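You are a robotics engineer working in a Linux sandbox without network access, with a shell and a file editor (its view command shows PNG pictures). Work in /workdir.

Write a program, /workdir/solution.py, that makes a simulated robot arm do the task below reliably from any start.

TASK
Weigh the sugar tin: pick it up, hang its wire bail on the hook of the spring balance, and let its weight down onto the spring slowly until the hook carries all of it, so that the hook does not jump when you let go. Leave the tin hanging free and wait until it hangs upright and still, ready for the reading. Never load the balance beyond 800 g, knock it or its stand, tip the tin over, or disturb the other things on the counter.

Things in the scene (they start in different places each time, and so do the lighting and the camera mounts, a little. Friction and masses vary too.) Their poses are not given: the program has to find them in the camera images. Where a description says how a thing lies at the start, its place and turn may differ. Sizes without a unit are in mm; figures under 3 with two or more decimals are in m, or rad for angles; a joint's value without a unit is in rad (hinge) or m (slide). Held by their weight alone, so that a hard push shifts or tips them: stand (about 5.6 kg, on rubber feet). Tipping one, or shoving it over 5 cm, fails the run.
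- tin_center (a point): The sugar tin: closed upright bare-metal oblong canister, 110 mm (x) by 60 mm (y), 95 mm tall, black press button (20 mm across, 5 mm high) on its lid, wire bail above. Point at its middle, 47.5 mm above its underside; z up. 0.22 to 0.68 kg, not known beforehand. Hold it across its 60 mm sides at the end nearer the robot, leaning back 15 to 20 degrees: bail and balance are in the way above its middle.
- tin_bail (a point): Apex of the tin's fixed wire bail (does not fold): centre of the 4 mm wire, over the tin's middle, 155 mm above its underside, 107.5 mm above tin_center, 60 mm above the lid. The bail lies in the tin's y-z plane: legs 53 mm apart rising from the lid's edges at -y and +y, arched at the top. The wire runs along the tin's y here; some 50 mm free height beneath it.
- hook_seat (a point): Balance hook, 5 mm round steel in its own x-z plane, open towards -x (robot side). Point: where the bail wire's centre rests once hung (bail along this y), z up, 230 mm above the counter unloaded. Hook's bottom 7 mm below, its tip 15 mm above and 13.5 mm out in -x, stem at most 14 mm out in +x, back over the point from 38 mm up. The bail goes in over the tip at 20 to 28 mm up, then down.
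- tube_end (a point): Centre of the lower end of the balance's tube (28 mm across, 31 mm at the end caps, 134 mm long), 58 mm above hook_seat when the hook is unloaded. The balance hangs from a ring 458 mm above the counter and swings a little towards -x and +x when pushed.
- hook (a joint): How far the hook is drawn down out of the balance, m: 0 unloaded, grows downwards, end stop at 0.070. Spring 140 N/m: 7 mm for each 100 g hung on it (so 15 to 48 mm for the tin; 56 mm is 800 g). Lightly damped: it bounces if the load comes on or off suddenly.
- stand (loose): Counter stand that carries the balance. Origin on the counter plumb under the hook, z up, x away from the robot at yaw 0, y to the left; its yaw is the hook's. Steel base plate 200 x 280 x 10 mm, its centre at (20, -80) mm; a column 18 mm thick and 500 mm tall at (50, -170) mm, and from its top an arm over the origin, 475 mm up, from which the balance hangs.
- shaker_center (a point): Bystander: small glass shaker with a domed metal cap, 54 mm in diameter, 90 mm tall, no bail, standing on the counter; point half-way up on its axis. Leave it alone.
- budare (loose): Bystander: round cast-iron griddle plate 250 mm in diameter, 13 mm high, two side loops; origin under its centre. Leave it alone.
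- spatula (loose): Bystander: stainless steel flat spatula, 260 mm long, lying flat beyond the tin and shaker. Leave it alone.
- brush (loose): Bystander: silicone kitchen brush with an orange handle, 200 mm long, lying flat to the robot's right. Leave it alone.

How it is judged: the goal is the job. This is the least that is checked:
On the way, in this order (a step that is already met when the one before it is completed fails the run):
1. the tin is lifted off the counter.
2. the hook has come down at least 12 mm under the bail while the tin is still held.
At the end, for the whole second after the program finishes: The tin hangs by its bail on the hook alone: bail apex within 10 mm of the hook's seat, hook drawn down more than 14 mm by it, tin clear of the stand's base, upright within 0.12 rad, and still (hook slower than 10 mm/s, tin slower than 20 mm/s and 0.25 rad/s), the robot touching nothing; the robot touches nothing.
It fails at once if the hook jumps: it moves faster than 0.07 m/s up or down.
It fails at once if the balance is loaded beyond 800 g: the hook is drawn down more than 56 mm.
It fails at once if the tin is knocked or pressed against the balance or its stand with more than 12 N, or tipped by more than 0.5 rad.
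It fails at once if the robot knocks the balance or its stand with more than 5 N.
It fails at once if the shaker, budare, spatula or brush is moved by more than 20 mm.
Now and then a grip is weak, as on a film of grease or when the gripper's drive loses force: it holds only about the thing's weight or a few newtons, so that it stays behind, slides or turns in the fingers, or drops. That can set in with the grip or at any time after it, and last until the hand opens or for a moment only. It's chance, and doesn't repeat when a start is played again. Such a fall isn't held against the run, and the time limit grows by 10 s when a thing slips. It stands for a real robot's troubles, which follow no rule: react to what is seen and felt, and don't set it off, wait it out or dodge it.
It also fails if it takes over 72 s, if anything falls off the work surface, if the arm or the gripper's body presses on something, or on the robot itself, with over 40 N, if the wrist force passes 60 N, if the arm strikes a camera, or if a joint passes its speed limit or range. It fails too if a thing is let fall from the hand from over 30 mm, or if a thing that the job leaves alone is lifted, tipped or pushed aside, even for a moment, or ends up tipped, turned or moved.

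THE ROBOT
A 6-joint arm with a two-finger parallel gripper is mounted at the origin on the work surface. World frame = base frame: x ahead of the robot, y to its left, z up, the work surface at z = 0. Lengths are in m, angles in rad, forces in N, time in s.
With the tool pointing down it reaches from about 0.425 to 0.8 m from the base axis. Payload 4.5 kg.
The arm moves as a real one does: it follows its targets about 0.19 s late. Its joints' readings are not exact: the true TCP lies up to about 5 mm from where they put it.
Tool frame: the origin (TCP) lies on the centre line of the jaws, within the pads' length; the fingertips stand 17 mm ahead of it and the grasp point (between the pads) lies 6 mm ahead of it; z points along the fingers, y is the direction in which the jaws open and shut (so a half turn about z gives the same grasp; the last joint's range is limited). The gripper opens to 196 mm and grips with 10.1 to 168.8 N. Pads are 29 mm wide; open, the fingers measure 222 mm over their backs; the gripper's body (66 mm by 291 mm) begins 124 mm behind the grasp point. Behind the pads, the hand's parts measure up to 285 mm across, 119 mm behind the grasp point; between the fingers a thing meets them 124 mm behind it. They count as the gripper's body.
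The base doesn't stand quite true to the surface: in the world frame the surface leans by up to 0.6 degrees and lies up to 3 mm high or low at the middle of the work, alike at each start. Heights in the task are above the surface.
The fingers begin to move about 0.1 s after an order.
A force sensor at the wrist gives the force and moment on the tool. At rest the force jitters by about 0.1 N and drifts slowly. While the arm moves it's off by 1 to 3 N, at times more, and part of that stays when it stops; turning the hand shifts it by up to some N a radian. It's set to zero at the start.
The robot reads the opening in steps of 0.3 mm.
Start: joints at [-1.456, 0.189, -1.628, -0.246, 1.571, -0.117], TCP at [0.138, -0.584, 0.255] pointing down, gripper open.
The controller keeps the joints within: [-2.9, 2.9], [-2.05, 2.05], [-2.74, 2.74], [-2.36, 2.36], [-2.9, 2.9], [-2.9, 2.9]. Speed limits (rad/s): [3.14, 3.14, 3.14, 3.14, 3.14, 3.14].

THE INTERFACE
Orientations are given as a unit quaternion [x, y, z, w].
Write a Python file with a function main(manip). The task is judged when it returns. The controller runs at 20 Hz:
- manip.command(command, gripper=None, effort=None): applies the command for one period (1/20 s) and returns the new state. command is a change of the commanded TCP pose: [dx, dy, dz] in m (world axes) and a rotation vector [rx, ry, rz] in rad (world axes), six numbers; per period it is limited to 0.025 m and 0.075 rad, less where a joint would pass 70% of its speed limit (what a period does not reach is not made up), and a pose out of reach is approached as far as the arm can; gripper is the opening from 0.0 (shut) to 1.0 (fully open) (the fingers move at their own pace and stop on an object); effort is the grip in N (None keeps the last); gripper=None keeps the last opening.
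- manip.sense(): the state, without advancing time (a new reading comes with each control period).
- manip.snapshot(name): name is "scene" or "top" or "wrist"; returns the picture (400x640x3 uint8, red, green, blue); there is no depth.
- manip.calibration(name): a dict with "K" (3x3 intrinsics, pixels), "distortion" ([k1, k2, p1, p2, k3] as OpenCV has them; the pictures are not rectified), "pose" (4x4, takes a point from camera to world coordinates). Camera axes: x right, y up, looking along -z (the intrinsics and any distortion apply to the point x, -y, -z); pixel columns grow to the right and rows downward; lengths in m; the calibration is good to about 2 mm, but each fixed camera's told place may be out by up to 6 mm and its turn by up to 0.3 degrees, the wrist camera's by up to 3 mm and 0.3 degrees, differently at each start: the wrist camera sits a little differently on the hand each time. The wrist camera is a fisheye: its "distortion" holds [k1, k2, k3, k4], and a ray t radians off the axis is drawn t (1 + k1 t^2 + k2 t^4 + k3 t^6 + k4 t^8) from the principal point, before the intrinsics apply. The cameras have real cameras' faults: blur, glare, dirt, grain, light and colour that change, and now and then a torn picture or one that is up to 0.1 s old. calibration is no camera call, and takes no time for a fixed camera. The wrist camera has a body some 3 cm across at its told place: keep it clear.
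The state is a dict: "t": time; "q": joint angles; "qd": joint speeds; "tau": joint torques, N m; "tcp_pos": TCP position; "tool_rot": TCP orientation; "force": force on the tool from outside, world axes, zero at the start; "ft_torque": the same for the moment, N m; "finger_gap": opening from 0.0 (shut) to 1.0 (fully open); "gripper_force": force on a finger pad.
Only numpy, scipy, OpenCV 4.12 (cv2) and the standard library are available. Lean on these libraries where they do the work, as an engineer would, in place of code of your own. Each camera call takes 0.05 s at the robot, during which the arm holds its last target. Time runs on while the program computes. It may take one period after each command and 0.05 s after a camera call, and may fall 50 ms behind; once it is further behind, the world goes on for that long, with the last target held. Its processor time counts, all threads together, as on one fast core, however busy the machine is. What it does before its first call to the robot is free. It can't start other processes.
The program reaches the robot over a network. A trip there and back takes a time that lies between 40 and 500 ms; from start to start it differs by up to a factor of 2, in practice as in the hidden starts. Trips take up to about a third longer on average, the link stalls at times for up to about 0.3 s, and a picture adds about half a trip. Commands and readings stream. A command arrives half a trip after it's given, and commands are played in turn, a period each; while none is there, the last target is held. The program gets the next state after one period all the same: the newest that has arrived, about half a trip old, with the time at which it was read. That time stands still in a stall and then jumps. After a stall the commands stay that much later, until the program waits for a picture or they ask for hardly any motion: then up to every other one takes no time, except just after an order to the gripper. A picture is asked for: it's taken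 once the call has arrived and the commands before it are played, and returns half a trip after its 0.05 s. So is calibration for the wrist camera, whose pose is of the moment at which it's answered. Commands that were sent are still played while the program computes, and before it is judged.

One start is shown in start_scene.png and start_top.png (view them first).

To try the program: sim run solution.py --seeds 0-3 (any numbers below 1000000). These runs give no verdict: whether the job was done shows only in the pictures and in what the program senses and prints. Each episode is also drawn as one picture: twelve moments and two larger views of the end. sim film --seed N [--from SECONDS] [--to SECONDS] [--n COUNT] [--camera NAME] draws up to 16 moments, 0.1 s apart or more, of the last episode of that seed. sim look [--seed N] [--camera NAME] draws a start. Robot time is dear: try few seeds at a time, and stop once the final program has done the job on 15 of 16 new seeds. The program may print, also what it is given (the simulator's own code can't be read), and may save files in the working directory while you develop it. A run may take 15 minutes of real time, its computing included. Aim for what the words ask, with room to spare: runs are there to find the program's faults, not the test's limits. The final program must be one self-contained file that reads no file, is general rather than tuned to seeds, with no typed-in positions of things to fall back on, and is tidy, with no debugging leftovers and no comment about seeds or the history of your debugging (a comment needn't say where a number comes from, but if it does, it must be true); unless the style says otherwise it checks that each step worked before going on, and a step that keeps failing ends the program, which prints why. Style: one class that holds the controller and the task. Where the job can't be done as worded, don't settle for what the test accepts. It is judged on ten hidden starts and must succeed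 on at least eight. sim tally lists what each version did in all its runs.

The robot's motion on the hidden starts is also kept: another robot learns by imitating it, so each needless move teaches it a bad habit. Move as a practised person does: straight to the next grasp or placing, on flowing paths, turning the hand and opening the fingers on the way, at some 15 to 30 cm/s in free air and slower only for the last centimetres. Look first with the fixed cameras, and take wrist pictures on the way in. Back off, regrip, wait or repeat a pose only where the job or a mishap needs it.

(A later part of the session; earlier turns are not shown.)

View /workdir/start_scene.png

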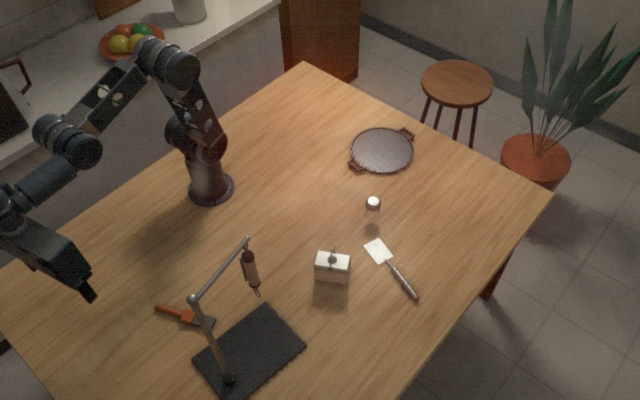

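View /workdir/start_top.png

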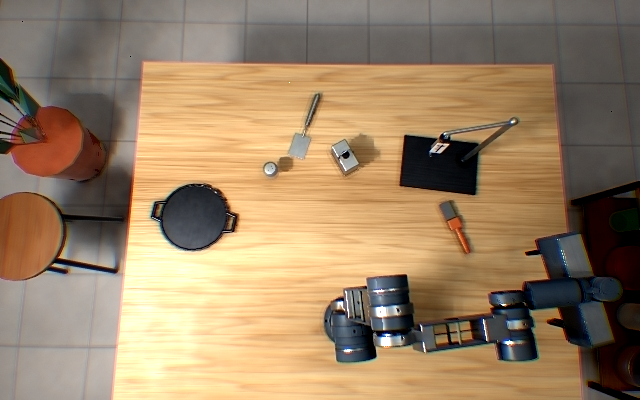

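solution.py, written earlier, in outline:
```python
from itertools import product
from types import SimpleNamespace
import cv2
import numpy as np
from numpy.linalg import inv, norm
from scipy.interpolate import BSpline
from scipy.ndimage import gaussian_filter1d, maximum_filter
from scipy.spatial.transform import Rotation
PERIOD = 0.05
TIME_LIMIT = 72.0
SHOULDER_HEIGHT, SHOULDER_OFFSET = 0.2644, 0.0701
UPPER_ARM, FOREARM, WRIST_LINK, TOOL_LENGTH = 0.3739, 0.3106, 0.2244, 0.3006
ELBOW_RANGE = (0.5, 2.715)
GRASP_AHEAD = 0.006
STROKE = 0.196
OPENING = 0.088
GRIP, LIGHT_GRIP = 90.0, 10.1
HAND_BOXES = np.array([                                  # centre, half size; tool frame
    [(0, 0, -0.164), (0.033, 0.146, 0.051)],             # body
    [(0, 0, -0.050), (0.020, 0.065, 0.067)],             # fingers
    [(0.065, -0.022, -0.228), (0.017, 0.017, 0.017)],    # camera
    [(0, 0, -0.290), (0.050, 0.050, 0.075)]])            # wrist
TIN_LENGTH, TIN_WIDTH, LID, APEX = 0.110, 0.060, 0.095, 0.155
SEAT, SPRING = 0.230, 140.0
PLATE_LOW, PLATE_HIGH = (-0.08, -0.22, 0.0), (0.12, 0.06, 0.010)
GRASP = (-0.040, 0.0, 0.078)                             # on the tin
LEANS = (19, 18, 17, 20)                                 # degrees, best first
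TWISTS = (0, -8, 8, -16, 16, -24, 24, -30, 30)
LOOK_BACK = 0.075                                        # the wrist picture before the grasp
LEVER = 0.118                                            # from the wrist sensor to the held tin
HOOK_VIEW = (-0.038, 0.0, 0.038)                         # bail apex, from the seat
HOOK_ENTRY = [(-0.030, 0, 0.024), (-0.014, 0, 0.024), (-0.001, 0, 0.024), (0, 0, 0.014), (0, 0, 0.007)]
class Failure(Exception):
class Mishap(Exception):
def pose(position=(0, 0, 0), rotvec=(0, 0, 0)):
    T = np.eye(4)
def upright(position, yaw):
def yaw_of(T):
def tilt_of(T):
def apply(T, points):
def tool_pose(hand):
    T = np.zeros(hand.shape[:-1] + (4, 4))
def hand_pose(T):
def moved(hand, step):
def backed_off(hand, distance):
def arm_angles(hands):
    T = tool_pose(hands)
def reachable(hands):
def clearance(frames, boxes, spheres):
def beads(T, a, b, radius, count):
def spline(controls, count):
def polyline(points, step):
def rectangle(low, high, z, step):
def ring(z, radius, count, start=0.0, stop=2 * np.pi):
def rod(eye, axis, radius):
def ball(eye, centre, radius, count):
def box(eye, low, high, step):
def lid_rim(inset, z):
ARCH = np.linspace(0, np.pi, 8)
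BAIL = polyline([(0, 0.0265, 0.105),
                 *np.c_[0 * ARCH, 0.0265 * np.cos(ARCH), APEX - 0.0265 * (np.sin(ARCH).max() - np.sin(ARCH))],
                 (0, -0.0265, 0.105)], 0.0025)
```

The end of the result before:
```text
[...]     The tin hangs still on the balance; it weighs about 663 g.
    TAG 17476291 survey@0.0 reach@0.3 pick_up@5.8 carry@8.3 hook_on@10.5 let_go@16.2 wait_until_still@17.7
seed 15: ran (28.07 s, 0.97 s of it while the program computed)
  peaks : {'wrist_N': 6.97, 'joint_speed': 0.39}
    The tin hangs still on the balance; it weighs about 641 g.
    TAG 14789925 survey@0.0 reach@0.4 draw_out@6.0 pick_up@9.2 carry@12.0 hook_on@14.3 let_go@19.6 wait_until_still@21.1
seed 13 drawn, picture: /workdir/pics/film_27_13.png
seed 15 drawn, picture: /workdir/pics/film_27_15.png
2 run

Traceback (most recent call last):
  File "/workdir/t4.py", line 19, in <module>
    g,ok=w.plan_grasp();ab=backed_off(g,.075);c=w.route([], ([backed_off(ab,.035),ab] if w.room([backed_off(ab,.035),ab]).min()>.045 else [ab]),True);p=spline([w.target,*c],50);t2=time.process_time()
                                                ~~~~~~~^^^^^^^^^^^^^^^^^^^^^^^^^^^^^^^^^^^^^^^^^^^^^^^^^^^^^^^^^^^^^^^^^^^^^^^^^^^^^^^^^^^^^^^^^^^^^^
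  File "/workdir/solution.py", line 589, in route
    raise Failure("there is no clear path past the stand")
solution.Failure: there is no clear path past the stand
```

```bash
cd /workdir; cat > an.py <<'E'
from solution import *
import pickle,sys
np.set_printoptions(precision=2,suppress=True,linewidth=200)
def show(T): return np.r_[T[:3,3]*1e3,Rotation.from_matrix(T[:3,:3]).as_euler('xyz',degrees=True)]
def tl(s): return pose(s['tcp_pos'],Rotation.from_quat(s['tool_rot']).as_rotvec())
def load(n): return pickle.load(open(f'd/r{n}.pk','rb'))
def trace(d,t0,t1,k=1):
    for tg,s,g,e in d['log'][::k]:
        if t0<=s['t']<=t1:
            T=tl(s);h=hand_pose(T);Rz=upright((0,0,0),h[3])[:3,:3]
            print('%.2f'%s['t'],(h[:3]*1e3).round(1),'%.1f'%(tg[2]*1e3),s['force']@Rz,(s['ft_torque']@Rz*100).round(1),'gap %.1f gf %.1f'%(s['finger_gap']*196,s['gripper_force']))
def fits(d):
    for i,n,T,q,_ in d['fits']:
        print('%.2f'%d['pics'][i][2]['t'],d['pics'][i][3],n,'%.2f'%q,show(T),apply(T,(0,0,APEX if n=='tin_near' else SEAT))*1e3)
if __name__=='__main__':
    d=load(sys.argv[1]);fits(d)
    if len(sys.argv)>2: trace(d,*map(float,sys.argv[2:4]),int(sys.argv[4]))
E
python3 an.py 13 10.5 18 2; python3 an.py 15 5.5 12 3
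```

View /workdir/pics/film_27_15.png

```text
4.50 reach tin_near 0.63 [533.67  51.28   0.82   0.01  -0.23  -2.12] [533.04  51.26 155.81]
8.35 pick_up tin_near 0.63 [535.71  48.96  11.32  -0.04  -1.    -1.48] [533.    49.14 166.3 ]
11.29 hook_on tin_near 0.58 [ 552.11 -168.05  113.97   -0.03   -1.26   -1.16] [ 548.72 -167.89  268.93]
11.29 hook_on <lambda> 0.89 [ 588.09 -168.65    1.43    0.14   -0.28   -2.14] [ 586.94 -169.17  231.42]
11.29 hook_on balance_near 0.36 [ 589.09 -164.91    1.47    0.14   -0.28   -2.14] [ 587.95 -165.43  231.46]
18.23 wait_until_still tin_near 0.57 [ 588.62 -165.46   34.46    0.34   -1.18   -1.78] [ 585.4  -166.29  189.42]
18.38 wait_until_still tin_near 0.64 [ 588.39 -165.88   37.2    -0.1    -1.55   -1.53] [ 584.21 -165.5   192.15]
18.53 wait_until_still tin_near 0.63 [ 588.74 -165.55   37.57    0.     -1.71   -1.42] [ 584.1  -165.45  192.5 ]
18.68 wait_until_still tin_near 0.62 [ 588.65 -165.08   36.32    0.3    -1.51   -1.42] [ 584.56 -165.8   191.27]
18.82 wait_until_still tin_near 0.58 [ 588.01 -165.92   36.3    -0.23   -1.32   -1.85] [ 584.47 -165.19  191.26]
18.98 wait_until_still tin_near 0.59 [ 589.11 -166.09   32.75    0.07   -1.26   -1.71] [ 585.7  -166.17  187.72]
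19.13 wait_until_still tin_near 0.54 [ 588.79 -165.32   34.36    0.41   -1.3    -1.59] [ 585.24 -166.33  189.31]
19.28 wait_until_still tin_near 0.63 [ 588.41 -166.2    36.93   -0.38   -1.56   -1.64] [ 584.21 -165.04  191.87]
19.43 wait_until_still tin_near 0.63 [ 588.39 -166.09   36.87   -0.29   -1.53   -1.63] [ 584.26 -165.2   191.82]
19.59 wait_until_still tin_near 0.64 [ 588.5  -166.19   37.13   -0.36   -1.6    -1.63] [ 584.19 -165.09  192.06]
19.74 wait_until_still tin_near 0.63 [ 588.48 -166.18   37.16   -0.38   -1.61   -1.63] [ 584.16 -165.03  192.1 ]
19.89 wait_until_still tin_near 0.63 [ 588.42 -166.06   36.98   -0.29   -1.56   -1.62] [ 584.23 -165.16  191.92]
20.05 wait_until_still tin_near 0.64 [ 588.52 -166.14   37.29   -0.36   -1.64   -1.64] [ 584.12 -165.03  192.22]
20.19 wait_until_still tin_near 0.64 [ 588.52 -166.32   37.13   -0.47   -1.62   -1.64] [ 584.17 -164.93  192.06]
20.34 wait_until_still tin_near 0.63 [ 588.45 -166.34   37.07   -0.46   -1.6    -1.65] [ 584.16 -164.97  192.  ]
20.50 wait_until_still tin_near 0.62 [ 588.39 -166.19   36.88   -0.35   -1.53   -1.65] [ 584.28 -165.13  191.82]
20.62 wait_until_still tin_near 0.65 [ 588.42 -166.24   37.     -0.4    -1.57   -1.63] [ 584.21 -165.05  191.93]
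20.78 wait_until_still tin_near 0.64 [ 588.47 -166.23   37.18   -0.4    -1.61   -1.64] [ 584.15 -165.02  192.12]
20.93 wait_until_still tin_near 0.64 [ 588.51 -166.22   37.17   -0.4    -1.63   -1.63] [ 584.14 -165.02  192.1 ]
21.08 wait_until_still tin_near 0.64 [ 588.49 -166.44   37.12   -0.53   -1.61   -1.66] [ 584.17 -164.87  192.05]
21.24 wait_until_still tin_near 0.64 [ 588.52 -166.19   37.21   -0.38   -1.63   -1.63] [ 584.15 -165.03  192.15]
21.40 wait_until_still tin_near 0.63 [ 588.41 -166.01   36.97   -0.26   -1.56   -1.62] [ 584.21 -165.19  191.91]
21.81 wait_until_still tin_near 0.65 [ 588.48 -166.18   37.19   -0.38   -1.61   -1.63] [ 584.15 -165.03  192.13]
21.94 wait_until_still tin_near 0.63 [ 588.42 -166.29   36.97   -0.44   -1.58   -1.66] [ 584.17 -164.98  191.91]
22.11 wait_until_still tin_near 0.63 [ 588.45 -166.02   37.04   -0.27   -1.58   -1.62] [ 584.21 -165.18  191.98]
22.25 wait_until_still tin_near 0.64 [ 588.48 -166.21   37.1    -0.38   -1.61   -1.64] [ 584.16 -165.05  192.04]
22.39 wait_until_still tin_near 0.64 [ 588.46 -166.11   37.09   -0.33   -1.6    -1.63] [ 584.17 -165.1   192.02]
22.56 wait_until_still tin_near 0.63 [ 588.37 -166.09   36.91   -0.3    -1.55   -1.64] [ 584.21 -165.15  191.85]
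22.70 wait_until_still tin_near 0.63 [ 588.51 -166.2    37.15   -0.38   -1.61   -1.63] [ 584.18 -165.06  192.08]
22.85 wait_until_still tin_near 0.64 [ 588.45 -166.22   37.13   -0.4    -1.6    -1.64] [ 584.16 -165.02  192.06]
23.00 wait_until_still tin_near 0.63 [ 588.43 -166.14   36.97   -0.34   -1.58   -1.63] [ 584.2  -165.09  191.91]
23.27 wait_until_still tin_near 0.65 [ 588.47 -166.23   37.21   -0.42   -1.62   -1.64] [ 584.12 -164.98  192.14]
10.56 [ 505.9 -162.9  193.9] 193.0 [ 0.94 -1.3  -5.52] [ -8.6 155.7  -2.9] gap 59.4 gf 89.8
10.65 [ 508.1 -164.   193.5] 193.0 [ 0.75 -0.94 -6.11] [ -1.6 158.6  -0.4] gap 59.4 gf 89.8
10.75 [ 509.  -164.5  193.3] 193.0 [ 0.67 -0.61 -6.33] [ -0.6 163.1  -0.1] gap 59.4 gf 89.8
10.84 [ 509.4 -164.7  193.3] 193.0 [ 0.61 -0.46 -6.41] [  1.2 164.6  -0.4] gap 59.4 gf 89.8
10.88 [ 509.5 -164.7  193.3] 193.0 [ 0.48 -0.42 -6.26] [  0.6 164.7  -0.2] gap 59.4 gf 89.8
11.04 [ 509.7 -164.9  193.5] 193.0 [ 0.54 -0.23 -6.28] [  0.6 164.3   0.4] gap 59.4 gf 89.8
11.38 [ 509.8 -164.9  193.5] 193.5 [ 0.53 -0.31 -6.35] [  1.1 165.8  -0.3] gap 59.4 gf 89.8
11.50 [ 509.8 -164.9  193.5] 192.9 [ 0.38 -0.29 -6.34] [  1.7 166.1   0.3] gap 59.4 gf 89.8
11.59 [ 509.9 -165.   193.4] 190.4 [ 0.22 -0.25 -6.12] [  3.  166.3   0.3] gap 59.4 gf 89.8
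11.62 [ 510.1 -165.1  193.2] 186.8 [ 0.14 -0.3  -6.18] [  3.4 168.    0.4] gap 59.4 gf 89.8
11.80 [ 513.1 -164.3  190.3] 183.5 [ 0.41 -0.39 -6.21] [  2.  164.7   1.5] gap 59.4 gf 89.8
11.89 [ 515.  -163.7  187.8] 181.0 [ 0.6  -1.03 -5.95] [ -1.6 166.6  -0.5] gap 59.4 gf 89.8
11.99 [ 517.5 -162.6  184.3] 180.0 [ 0.59 -0.83 -7.02] [  3.2 174.7   0.6] gap 59.4 gf 89.8
12.09 [ 521.3 -161.9  181.7] 180.0 [ 0.02 -0.72 -6.78] [  2.1 170.9   1.3] gap 59.4 gf 89.8
12.19 [ 525.8 -161.7  180.5] 180.0 [ 0.39 -0.29 -5.98] [  2.1 169.2   0.4] gap 59.4 gf 89.8
12.29 [ 530.7 -161.8  180.2] 180.0 [ 0.03 -0.57 -5.93] [  0.9 166.6   0.6] gap 59.4 gf 89.8
12.39 [ 535.7 -161.9  180.2] 178.5 [-0.06 -0.41 -6.02] [  1.4 167.6  -1. ] gap 59.4 gf 89.8
12.49 [ 540.6 -162.1  180. ] 174.1 [ 0.75 -0.27 -5.62] [  1.2 163.2   0. ] gap 59.4 gf 89.8
12.60 [ 545.3 -162.3  178.5] 169.2 [ 1.04 -0.27 -5.66] [  1.1 152.2   0.2] gap 59.4 gf 89.8
12.70 [ 547.7 -162.5  175. ] 165.0 [ 0.75 -0.52 -6.46] [  3.7 167.5   0.9] gap 59.4 gf 89.8
12.79 [ 549.  -162.7  171.4] 163.2 [ 0.75 -0.43 -5.83] [ -0.2 159.7  -0.7] gap 59.4 gf 89.8
12.89 [ 549.1 -162.6  167. ] 162.8 [ 0.67 -0.54 -6.43] [  1.6 170.9   0.2] gap 59.4 gf 89.8
12.99 [ 549.  -162.5  164.5] 161.8 [ 0.39 -0.2  -6.17] [  1.6 170.3  -0.4] gap 59.4 gf 89.8
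13.09 [ 549.1 -162.5  163.3] 160.2 [ 0.54 -0.76 -5.56] [  0.8 167.3  -0.2] gap 59.4 gf 89.8
13.19 [ 549.1 -162.5  162.3] 158.6 [ 0.16 -0.89 -5.53] [  1.1 166.3   0.2] gap 59.4 gf 89.8
13.30 [ 549.1 -162.5  160.7] 157.0 [ 0.45 -0.56 -5.62] [  0.7 166.6   0.7] gap 59.4 gf 89.8
13.39 [ 549.1 -162.5  159.3] 155.4 [ 0.47 -0.83 -6.01] [  1.2 166.4   0.6] gap 59.4 gf 89.8
13.49 [ 549.  -162.5  157.6] 153.8 [ 0.18 -0.57 -5.83] [ -0.  166.3  -0. ] gap 59.4 gf 89.8
13.51 [ 549.  -162.4  157.4] 152.2 [ 0.19 -0.91 -5.78] [  0.5 166.   -0.1] gap 59.4 gf 89.8
13.51 [ 549.  -162.4  157.4] 150.0 [ 0.19 -0.91 -5.78] [  0.5 166.   -0.1] gap 59.4 gf 89.8
13.79 [ 549.  -162.5  153.5] 147.6 [ 0.48 -0.65 -5.72] [ -1.  161.   -2.5] gap 59.4 gf 89.8
13.89 [ 549.1 -162.5  153.1] 145.2 [ 0.39 -0.58 -5.05] [  0.1 158.3  -0.7] gap 59.4 gf 89.8
13.99 [ 549.1 -162.5  152. ] 142.8 [ 0.29 -0.56 -5.03] [ -1.3 155.8  -2.4] gap 59.4 gf 89.8
14.09 [ 549.1 -162.5  150. ] 140.4 [ 0.11 -0.7  -4.79] [ -2.8 153.3  -2.5] gap 59.4 gf 89.8
14.19 [ 549.1 -162.5  147.8] 138.0 [ 0.36 -0.4  -4.82] [ -4.4 149.7  -3.2] gap 59.4 gf 89.8
14.29 [ 549.1 -162.5  145.4] 135.6 [ 0.51 -1.09 -4.83] [ -4.5 144.7  -3.8] gap 59.4 gf 89.8
14.39 [ 549.1 -162.5  143.1] 133.2 [ 0.92 -0.8  -4.3 ] [ -5.7 140.4  -5.7] gap 59.4 gf 89.8
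14.50 [ 549.2 -162.5  140.5] 130.8 [ 0.54 -0.63 -3.89] [ -6.2 135.6  -6.3] gap 59.4 gf 89.8
14.59 [ 549.1 -162.5  138.3] 128.4 [ 1.04 -1.09 -4.03] [ -7.5 131.5  -6.5] gap 59.4 gf 89.8
14.68 [ 549.2 -162.5  136.1] 126.0 [ 0.66 -1.28 -3.69] [ -8.8 127.2  -7.2] gap 59.4 gf 89.8
14.80 [ 549.2 -162.5  133.3] 123.6 [ 0.49 -1.4  -2.9 ] [-11.3 124.2  -6.8] gap 59.4 gf 89.8
14.89 [ 549.2 -162.5  131.1] 121.2 [ 0.05 -1.25 -2.7 ] [-12.1 120.4  -9. ] gap 59.4 gf 89.8
14.98 [ 549.2 -162.6  128.9] 118.8 [ 0.42 -1.39 -2.41] [-14.2 116.8  -9.9] gap 59.4 gf 89.8
15.09 [ 549.2 -162.5  126.3] 116.6 [ 0.02 -1.59 -1.72] [-16.2 112.4 -11. ] gap 59.4 gf 89.8
15.18 [ 549.2 -162.5  124.1] 115.0 [ 0.17 -1.51 -1.51] [-17.2 108.2 -12.9] gap 59.4 gf 89.8
15.29 [ 549.2 -162.5  121.5] 113.8 [ 0.76 -1.46 -1.03] [-18.9 103.3 -14.2] gap 59.4 gf 89.8
15.39 [ 549.2 -162.5  119.2] 113.0 [ 0.52 -1.43 -0.59] [-22. 100. -15.] gap 59.4 gf 89.8
15.49 [ 549.1 -162.5  117.1] 112.5 [ 0.24 -1.69 -0.74] [-23.6  97.4 -16.6] gap 59.4 gf 89.8
15.59 [ 549.1 -162.5  115.4] 112.1 [ 0.27 -2.09 -0.49] [-25.9  93.  -17.6] gap 59.4 gf 89.8
15.69 [ 549.1 -162.5  114.3] 112.0 [ 0.62 -2.25 -0.25] [-27.5  91.1 -18.9] gap 59.4 gf 89.8
15.79 [ 549.1 -162.5  113.4] 112.0 [ 0.6  -2.01 -0.23] [-28.2  89.9 -20.5] gap 59.4 gf 89.8
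15.89 [ 549.1 -162.5  112.8] 112.0 [ 0.49 -2.12 -0.04] [-29.9  88.5 -21.2] gap 59.4 gf 89.8
15.98 [ 549.1 -162.5  112.4] 112.0 [ 0.3  -2.11 -0.1 ] [-31.3  88.  -21.8] gap 59.4 gf 89.8
16.09 [ 549.1 -162.5  112.2] 112.0 [ 0.36 -2.35 -0.03] [-32.2  87.8 -22.7] gap 59.4 gf 89.8
16.19 [ 549.  -162.5  112.1] 112.0 [ 0.41 -2.33 -0.03] [-33.4  87.3 -23.2] gap 59.4 gf 89.8
16.29 [ 549.1 -162.5  112.1] 112.0 [ 0.29 -2.36  0.06] [-33.6  87.1 -23.8] gap 59.4 gf 89.8
16.38 [ 549.  -162.5  112.1] 112.0 [ 0.18 -2.36 -0.12] [-31.9  91.9 -22.3] gap 60.0 gf 10.1
16.49 [ 549.  -162.4  112.1] 112.0 [ 0.34 -2.31  0.09] [-33.5  87.  -23.4] gap 60.0 gf 10.0
16.60 [ 549.  -162.5  112. ] 112.0 [ 0.29 -2.33  0.1 ] [-33.8  87.  -23. ] gap 60.0 gf 10.0
16.69 [ 549.  -162.4  112. ] 112.0 [ 0.55 -0.44  0.05] [ 1.6 88.4  1.1] gap 68.8 gf 0.0
16.79 [ 549.  -162.3  112. ] 112.0 [ 0.6  -0.56 -0.01] [ 1.  87.9  0.7] gap 84.9 gf 0.0
16.89 [ 549.  -162.3  112. ] 112.5 [ 0.56 -0.46 -0.06] [ 1.1 87.3  0.9] gap 87.6 gf 0.0
17.00 [ 549.  -162.3  112. ] 115.9 [ 0.55 -0.53 -0.05] [ 1.5 87.8  1.4] gap 87.9 gf 0.0
17.09 [ 548.4 -162.   112.4] 124.0 [ 0.62 -0.44 -1.09] [-0.  88.1  0.4] gap 87.9 gf 0.0
17.19 [ 547.1 -161.7  116.3] 136.1 [ 0.13 -0.18 -1.38] [ 2.5 87.9  0.5] gap 87.9 gf 0.0
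17.29 [ 544.5 -161.7  124.4] 149.8 [ 0.95 -0.5  -0.33] [ 1.1 85.5  0.5] gap 87.9 gf 0.0
17.40 [ 540.  -161.5  136.1] 163.4 [ 0.91 -0.5  -1.3 ] [ 2.  88.5  1.4] gap 87.9 gf 0.0
17.49 [ 536.  -161.3  147.8] 175.5 [ 0.44 -0.88 -0.23] [ 1.2 87.9  1.1] gap 87.9 gf 0.0
17.59 [ 531.6 -161.2  160.9] 183.6 [ 0.46 -0.63 -0.26] [ 0.8 86.5  1.2] gap 87.9 gf 0.0
17.65 [ 529.3 -161.1  168. ] 187.0 [-0.16 -0.28  0.75] [ 0.9 86.6  0.8] gap 87.9 gf 0.0
17.79 [ 525.  -161.   180.4] 187.6 [ 0.06 -1.19  0.57] [ 1.6 86.8  1.5] gap 87.9 gf 0.0
17.90 [ 523.5 -161.   184.7] 187.6 [-0.13 -0.48  0.56] [ 1.2 87.1  0.5] gap 87.9 gf 0.0
4.66 reach tin_near 0.73 [463.07  77.53  -0.46   0.05  -0.23  -2.91] [462.44  77.43 154.54]
11.97 pick_up tin_near 0.63 [513.82  78.78  11.8    0.01  -0.3   -4.07] [513.    78.82 166.8 ]
14.99 hook_on tin_near 0.63 [ 538.64 -176.23  115.88    0.01   -1.51  -24.01] [ 534.9  -174.6   270.83]
14.99 hook_on <lambda> 0.90 [ 575.28 -188.32   -0.48    0.14   -0.13  -23.18] [ 574.59 -188.62  229.52]
14.99 hook_on balance_near 0.55 [ 578.46 -187.87   -0.43    0.14   -0.13  -23.18] [ 577.76 -188.17  229.57]
21.52 wait_until_still tin_near 0.66 [ 578.73 -185.86   39.65    0.93   -1.61  -23.18] [ 573.73 -186.46  194.57]
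21.71 wait_until_still tin_near 0.64 [ 577.68 -184.89   39.31    1.16   -1.32  -23.36] [ 573.15 -186.33  194.23]
21.88 wait_until_still tin_near 0.63 [ 577.34 -185.19   39.82    0.79   -1.48  -23.4 ] [ 572.81 -185.56  194.75]
22.05 wait_until_still tin_near 0.66 [ 577.52 -185.48   39.48    0.75   -1.52  -23.41] [ 572.94 -185.7   194.41]
22.25 wait_until_still tin_near 0.68 [ 577.81 -185.62   39.39    0.77   -1.59  -23.32] [ 573.02 -185.83  194.32]
22.42 wait_until_still tin_near 0.66 [ 577.58 -185.73   39.59    0.64   -1.58  -23.33] [ 572.97 -185.62  194.52]
22.59 wait_until_still tin_near 0.68 [ 577.69 -185.07   39.54    1.04   -1.51  -23.32] [ 572.83 -186.04  194.46]
22.75 wait_until_still tin_near 0.67 [ 577.72 -185.     39.58    1.08   -1.5   -23.31] [ 572.83 -186.09  194.5 ]
22.93 wait_until_still tin_near 0.68 [ 577.74 -185.04   39.53    1.07   -1.5   -23.33] [ 572.87 -186.07  194.45]
23.10 wait_until_still tin_near 0.68 [ 577.72 -185.15   39.57    1.01   -1.52  -23.34] [ 572.87 -186.02  194.49]
23.26 wait_until_still tin_near 0.68 [ 577.72 -185.05   39.54    1.08   -1.51  -23.33] [ 572.83 -186.11  194.46]
23.43 wait_until_still tin_near 0.67 [ 577.69 -185.05   39.57    1.03   -1.49  -23.33] [ 572.88 -186.03  194.49]
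23.60 wait_until_still tin_near 0.68 [ 577.71 -185.1    39.54    1.03   -1.51  -23.33] [ 572.86 -186.06  194.47]
23.77 wait_until_still tin_near 0.67 [ 577.7  -185.07   39.52    1.05   -1.5   -23.34] [ 572.85 -186.06  194.44]
23.93 wait_until_still tin_near 0.68 [ 577.7  -185.06   39.53    1.04   -1.49  -23.34] [ 572.87 -186.05  194.45]
24.12 wait_until_still tin_near 0.67 [ 577.72 -185.02   39.53    1.09   -1.5   -23.33] [ 572.83 -186.12  194.45]
24.27 wait_until_still tin_near 0.68 [ 577.76 -185.09   39.57    1.06   -1.51  -23.33] [ 572.86 -186.11  194.49]
24.46 wait_until_still tin_near 0.68 [ 577.68 -185.09   39.55    1.02   -1.5   -23.34] [ 572.86 -186.03  194.47]
24.62 wait_until_still tin_near 0.68 [ 577.58 -185.23   39.56    0.93   -1.49  -23.36] [ 572.89 -185.96  194.48]
24.78 wait_until_still tin_near 0.67 [ 577.73 -185.04   39.57    1.05   -1.51  -23.32] [ 572.86 -186.04  194.49]
24.95 wait_until_still tin_near 0.68 [ 577.72 -185.07   39.51    1.04   -1.51  -23.33] [ 572.86 -186.03  194.43]
25.12 wait_until_still tin_near 0.68 [ 577.73 -185.09   39.51    1.03   -1.52  -23.34] [ 572.86 -186.03  194.43]
25.29 wait_until_still tin_near 0.68 [ 577.74 -185.05   39.54    1.07   -1.51  -23.33] [ 572.85 -186.08  194.46]
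25.48 wait_until_still tin_near 0.68 [ 577.74 -185.05   39.55    1.06   -1.51  -23.32] [ 572.86 -186.07  194.47]
25.65 wait_until_still tin_near 0.67 [ 577.72 -185.02   39.52    1.07   -1.5   -23.33] [ 572.85 -186.07  194.44]
25.82 wait_until_still tin_near 0.68 [ 577.74 -185.     39.55    1.07   -1.51  -23.32] [ 572.85 -186.06  194.47]
25.96 wait_until_still tin_near 0.67 [ 577.71 -185.05   39.57    1.06   -1.5   -23.32] [ 572.85 -186.07  194.49]
26.18 wait_until_still tin_near 0.68 [ 577.7  -185.06   39.56    1.05   -1.5   -23.34] [ 572.86 -186.05  194.48]
26.33 wait_until_still tin_near 0.67 [ 577.6  -185.26   39.53    0.92   -1.5   -23.36] [ 572.9  -185.93  194.46]
26.52 wait_until_still tin_near 0.67 [ 577.74 -185.06   39.58    1.06   -1.51  -23.32] [ 572.85 -186.08  194.5 ]
26.69 wait_until_still tin_near 0.67 [ 577.73 -185.09   39.55    1.03   -1.51  -23.33] [ 572.86 -186.04  194.47]
5.54 [414.   79.8 127.9] 103.2 [-0.95 -0.55  0.66] [ 2.3 48.1  0.8] gap 87.9 gf 0.0
5.70 [417.4  79.5 110.5] 87.5 [-0.48 -0.44  0.19] [ 3.5 45.3  1.2] gap 87.9 gf 0.0
5.83 [419.9  79.4  96.5] 79.0 [-1.27 -0.62 -0.09] [ 3.1 44.1  0.9] gap 87.9 gf 0.0
5.99 [421.9  79.2  84.1] 77.5 [-0.85  0.51 -0.95] [ 1.7 45.1  0.6] gap 87.9 gf 0.0
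6.15 [422.8  79.2  79.1] 77.5 [-0.65 -0.04  0.2 ] [ 2.7 44.3  1.2] gap 87.9 gf 0.0
6.30 [423.1  79.2  78.3] 77.5 [-0.86  0.04  0.6 ] [ 2.  44.4  1.7] gap 87.9 gf 0.0
6.44 [423.3  79.2  78.3] 77.5 [-0.82  0.02  0.46] [ 2.4 45.4  1.9] gap 87.9 gf 0.0
6.57 [423.2  79.2  78.2] 77.5 [-0.8   0.13  0.4 ] [ 1.8 45.9  1.4] gap 87.9 gf 0.0
6.57 [423.2  79.2  78.2] 77.5 [-0.8   0.13  0.4 ] [ 1.8 45.9  1.4] gap 87.9 gf 0.0
6.89 [423.2  79.2  78.1] 77.5 [-0.48 -0.42  0.1 ] [-28.1  35.3  -1.2] gap 59.7 gf 89.7
7.04 [423.2  79.2  78.1] 79.1 [-0.48 -0.38  0.16] [-27.9  35.5  -1.3] gap 59.7 gf 89.7
7.19 [423.2  79.2  78.1] 83.6 [-0.4  -0.4   0.13] [-27.7  35.   -1.6] gap 59.7 gf 89.7
7.34 [423.   79.2  78.1] 85.3 [ 0.23  0.14 -0.27] [-11.   13.    4.9] gap 59.7 gf 89.7
7.49 [423.9  79.2  79.6] 85.5 [-1.99 -0.17 -5.95] [  2.4 115.1   0.3] gap 59.7 gf 89.7
7.65 [433.4  79.2  84.2] 84.5 [-1.49 -0.65 -4.79] [ 2.8 94.3  1.2] gap 59.7 gf 89.7
7.79 [443.9  79.1  86.1] 80.7 [-0.73 -0.67 -5.01] [ 3.2 94.9  0.4] gap 59.7 gf 89.7
7.93 [454.5  79.1  85.9] 77.6 [-0.93 -0.8  -5.54] [ 2.  94.7  0.8] gap 59.7 gf 89.7
8.09 [465.3  79.1  83.6] 77.5 [-0.88  0.44 -5.04] [ 3.6 87.2  1.3] gap 59.7 gf 89.7
8.25 [471.2  79.1  79.8] 77.5 [-0.31 -0.11 -5.59] [ 4.4 86.3  0.8] gap 59.7 gf 89.7
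8.40 [472.9  79.2  78.6] 77.5 [-1.21 -0.77 -0.85] [-1.3 50.9  0.7] gap 61.3 gf 0.0
8.54 [473.9  79.2  79. ] 77.5 [-0.86 -0.38  0.1 ] [ 2.8 46.1  0.1] gap 84.0 gf 0.0
8.69 [473.8  79.2  78.7] 77.5 [-0.79 -0.16  0.35] [ 3.  45.8  0.7] gap 87.9 gf 0.0
8.83 [473.8  79.2  78.6] 77.5 [-0.58 -0.18  0.29] [ 3.  42.5  0.7] gap 87.9 gf 0.0
8.99 [473.9  79.2  78.5] 77.5 [-0.36 -0.27  0.3 ] [ 2.6 44.6  0.7] gap 87.9 gf 0.0
9.15 [474.2  79.   78.1] 77.5 [-0.32 -0.1   0.2 ] [ 2.3 59.3  0.4] gap 87.9 gf 0.0
9.18 [474.3  79.   78.1] 77.5 [-0.4  -0.03  0.61] [ 1.9 61.6  0.4] gap 87.9 gf 0.0
9.45 [473.8  78.9  77.9] 77.5 [-1.61 -0.03 -0.1 ] [ 2.8 86.3  0.5] gap 87.9 gf 0.0
9.59 [473.6  78.9  78.1] 77.5 [-0.94 -0.19  0.  ] [ 2.  86.5  1.1] gap 87.9 gf 0.0
9.75 [473.5  79.   78.2] 77.5 [-0.99 -0.31  0.12] [ 2.5 85.7  0.9] gap 87.9 gf 0.0
9.89 [473.3  79.1  78.2] 77.5 [-0.89 -0.13  0.14] [ 1.9 86.1  1.3] gap 87.9 gf 0.0
10.04 [473.3  79.2  78.2] 77.5 [-0.86 -0.04  0.26] [ 2.7 85.8  0.8] gap 87.9 gf 0.0
10.19 [473.2  79.2  78.1] 77.5 [-0.9  -0.13  0.24] [ 2.1 86.   0.8] gap 87.9 gf 0.0
10.35 [473.2  79.2  78.1] 77.5 [-0.85 -0.05  0.18] [ 2.7 85.6  0.5] gap 87.9 gf 0.0
10.49 [473.2  79.1  78.1] 77.5 [-0.87  0.11  0.26] [ 2.  84.9  0.7] gap 69.1 gf 0.0
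10.64 [473.2  79.1  78.1] 77.7 [-0.96  0.28  0.22] [23.7 92.   6. ] gap 59.7 gf 89.7
10.79 [473.2  79.1  78.1] 80.7 [-0.93  0.24  0.2 ] [23.3 91.8  6.4] gap 59.7 gf 89.7
10.94 [472.5  79.1  78.3] 86.4 [-0.39 -0.01 -3.92] [  8.8 108.3   1. ] gap 59.7 gf 89.7
11.10 [471.8  79.1  82.2] 89.4 [-1.02 -0.17 -5.81] [  3.4 160.1  -0. ] gap 59.7 gf 89.7
11.25 [472.7  79.1  87.1] 89.5 [-0.63  0.07 -4.97] [  4.  156.8  -0.1] gap 59.7 gf 89.7
11.40 [472.9  79.1  89.2] 89.5 [-0.49 -0.68 -5.51] [  3.9 158.1  -0.7] gap 59.7 gf 89.7
11.54 [473.   79.1  89.8] 89.5 [-0.61 -0.28 -5.55] [  4.1 160.2  -0.3] gap 59.7 gf 89.7
11.68 [473.1  79.1  89.9] 89.5 [-0.59 -0.49 -5.58] [  3.2 160.3  -0.9] gap 59.7 gf 89.7
```

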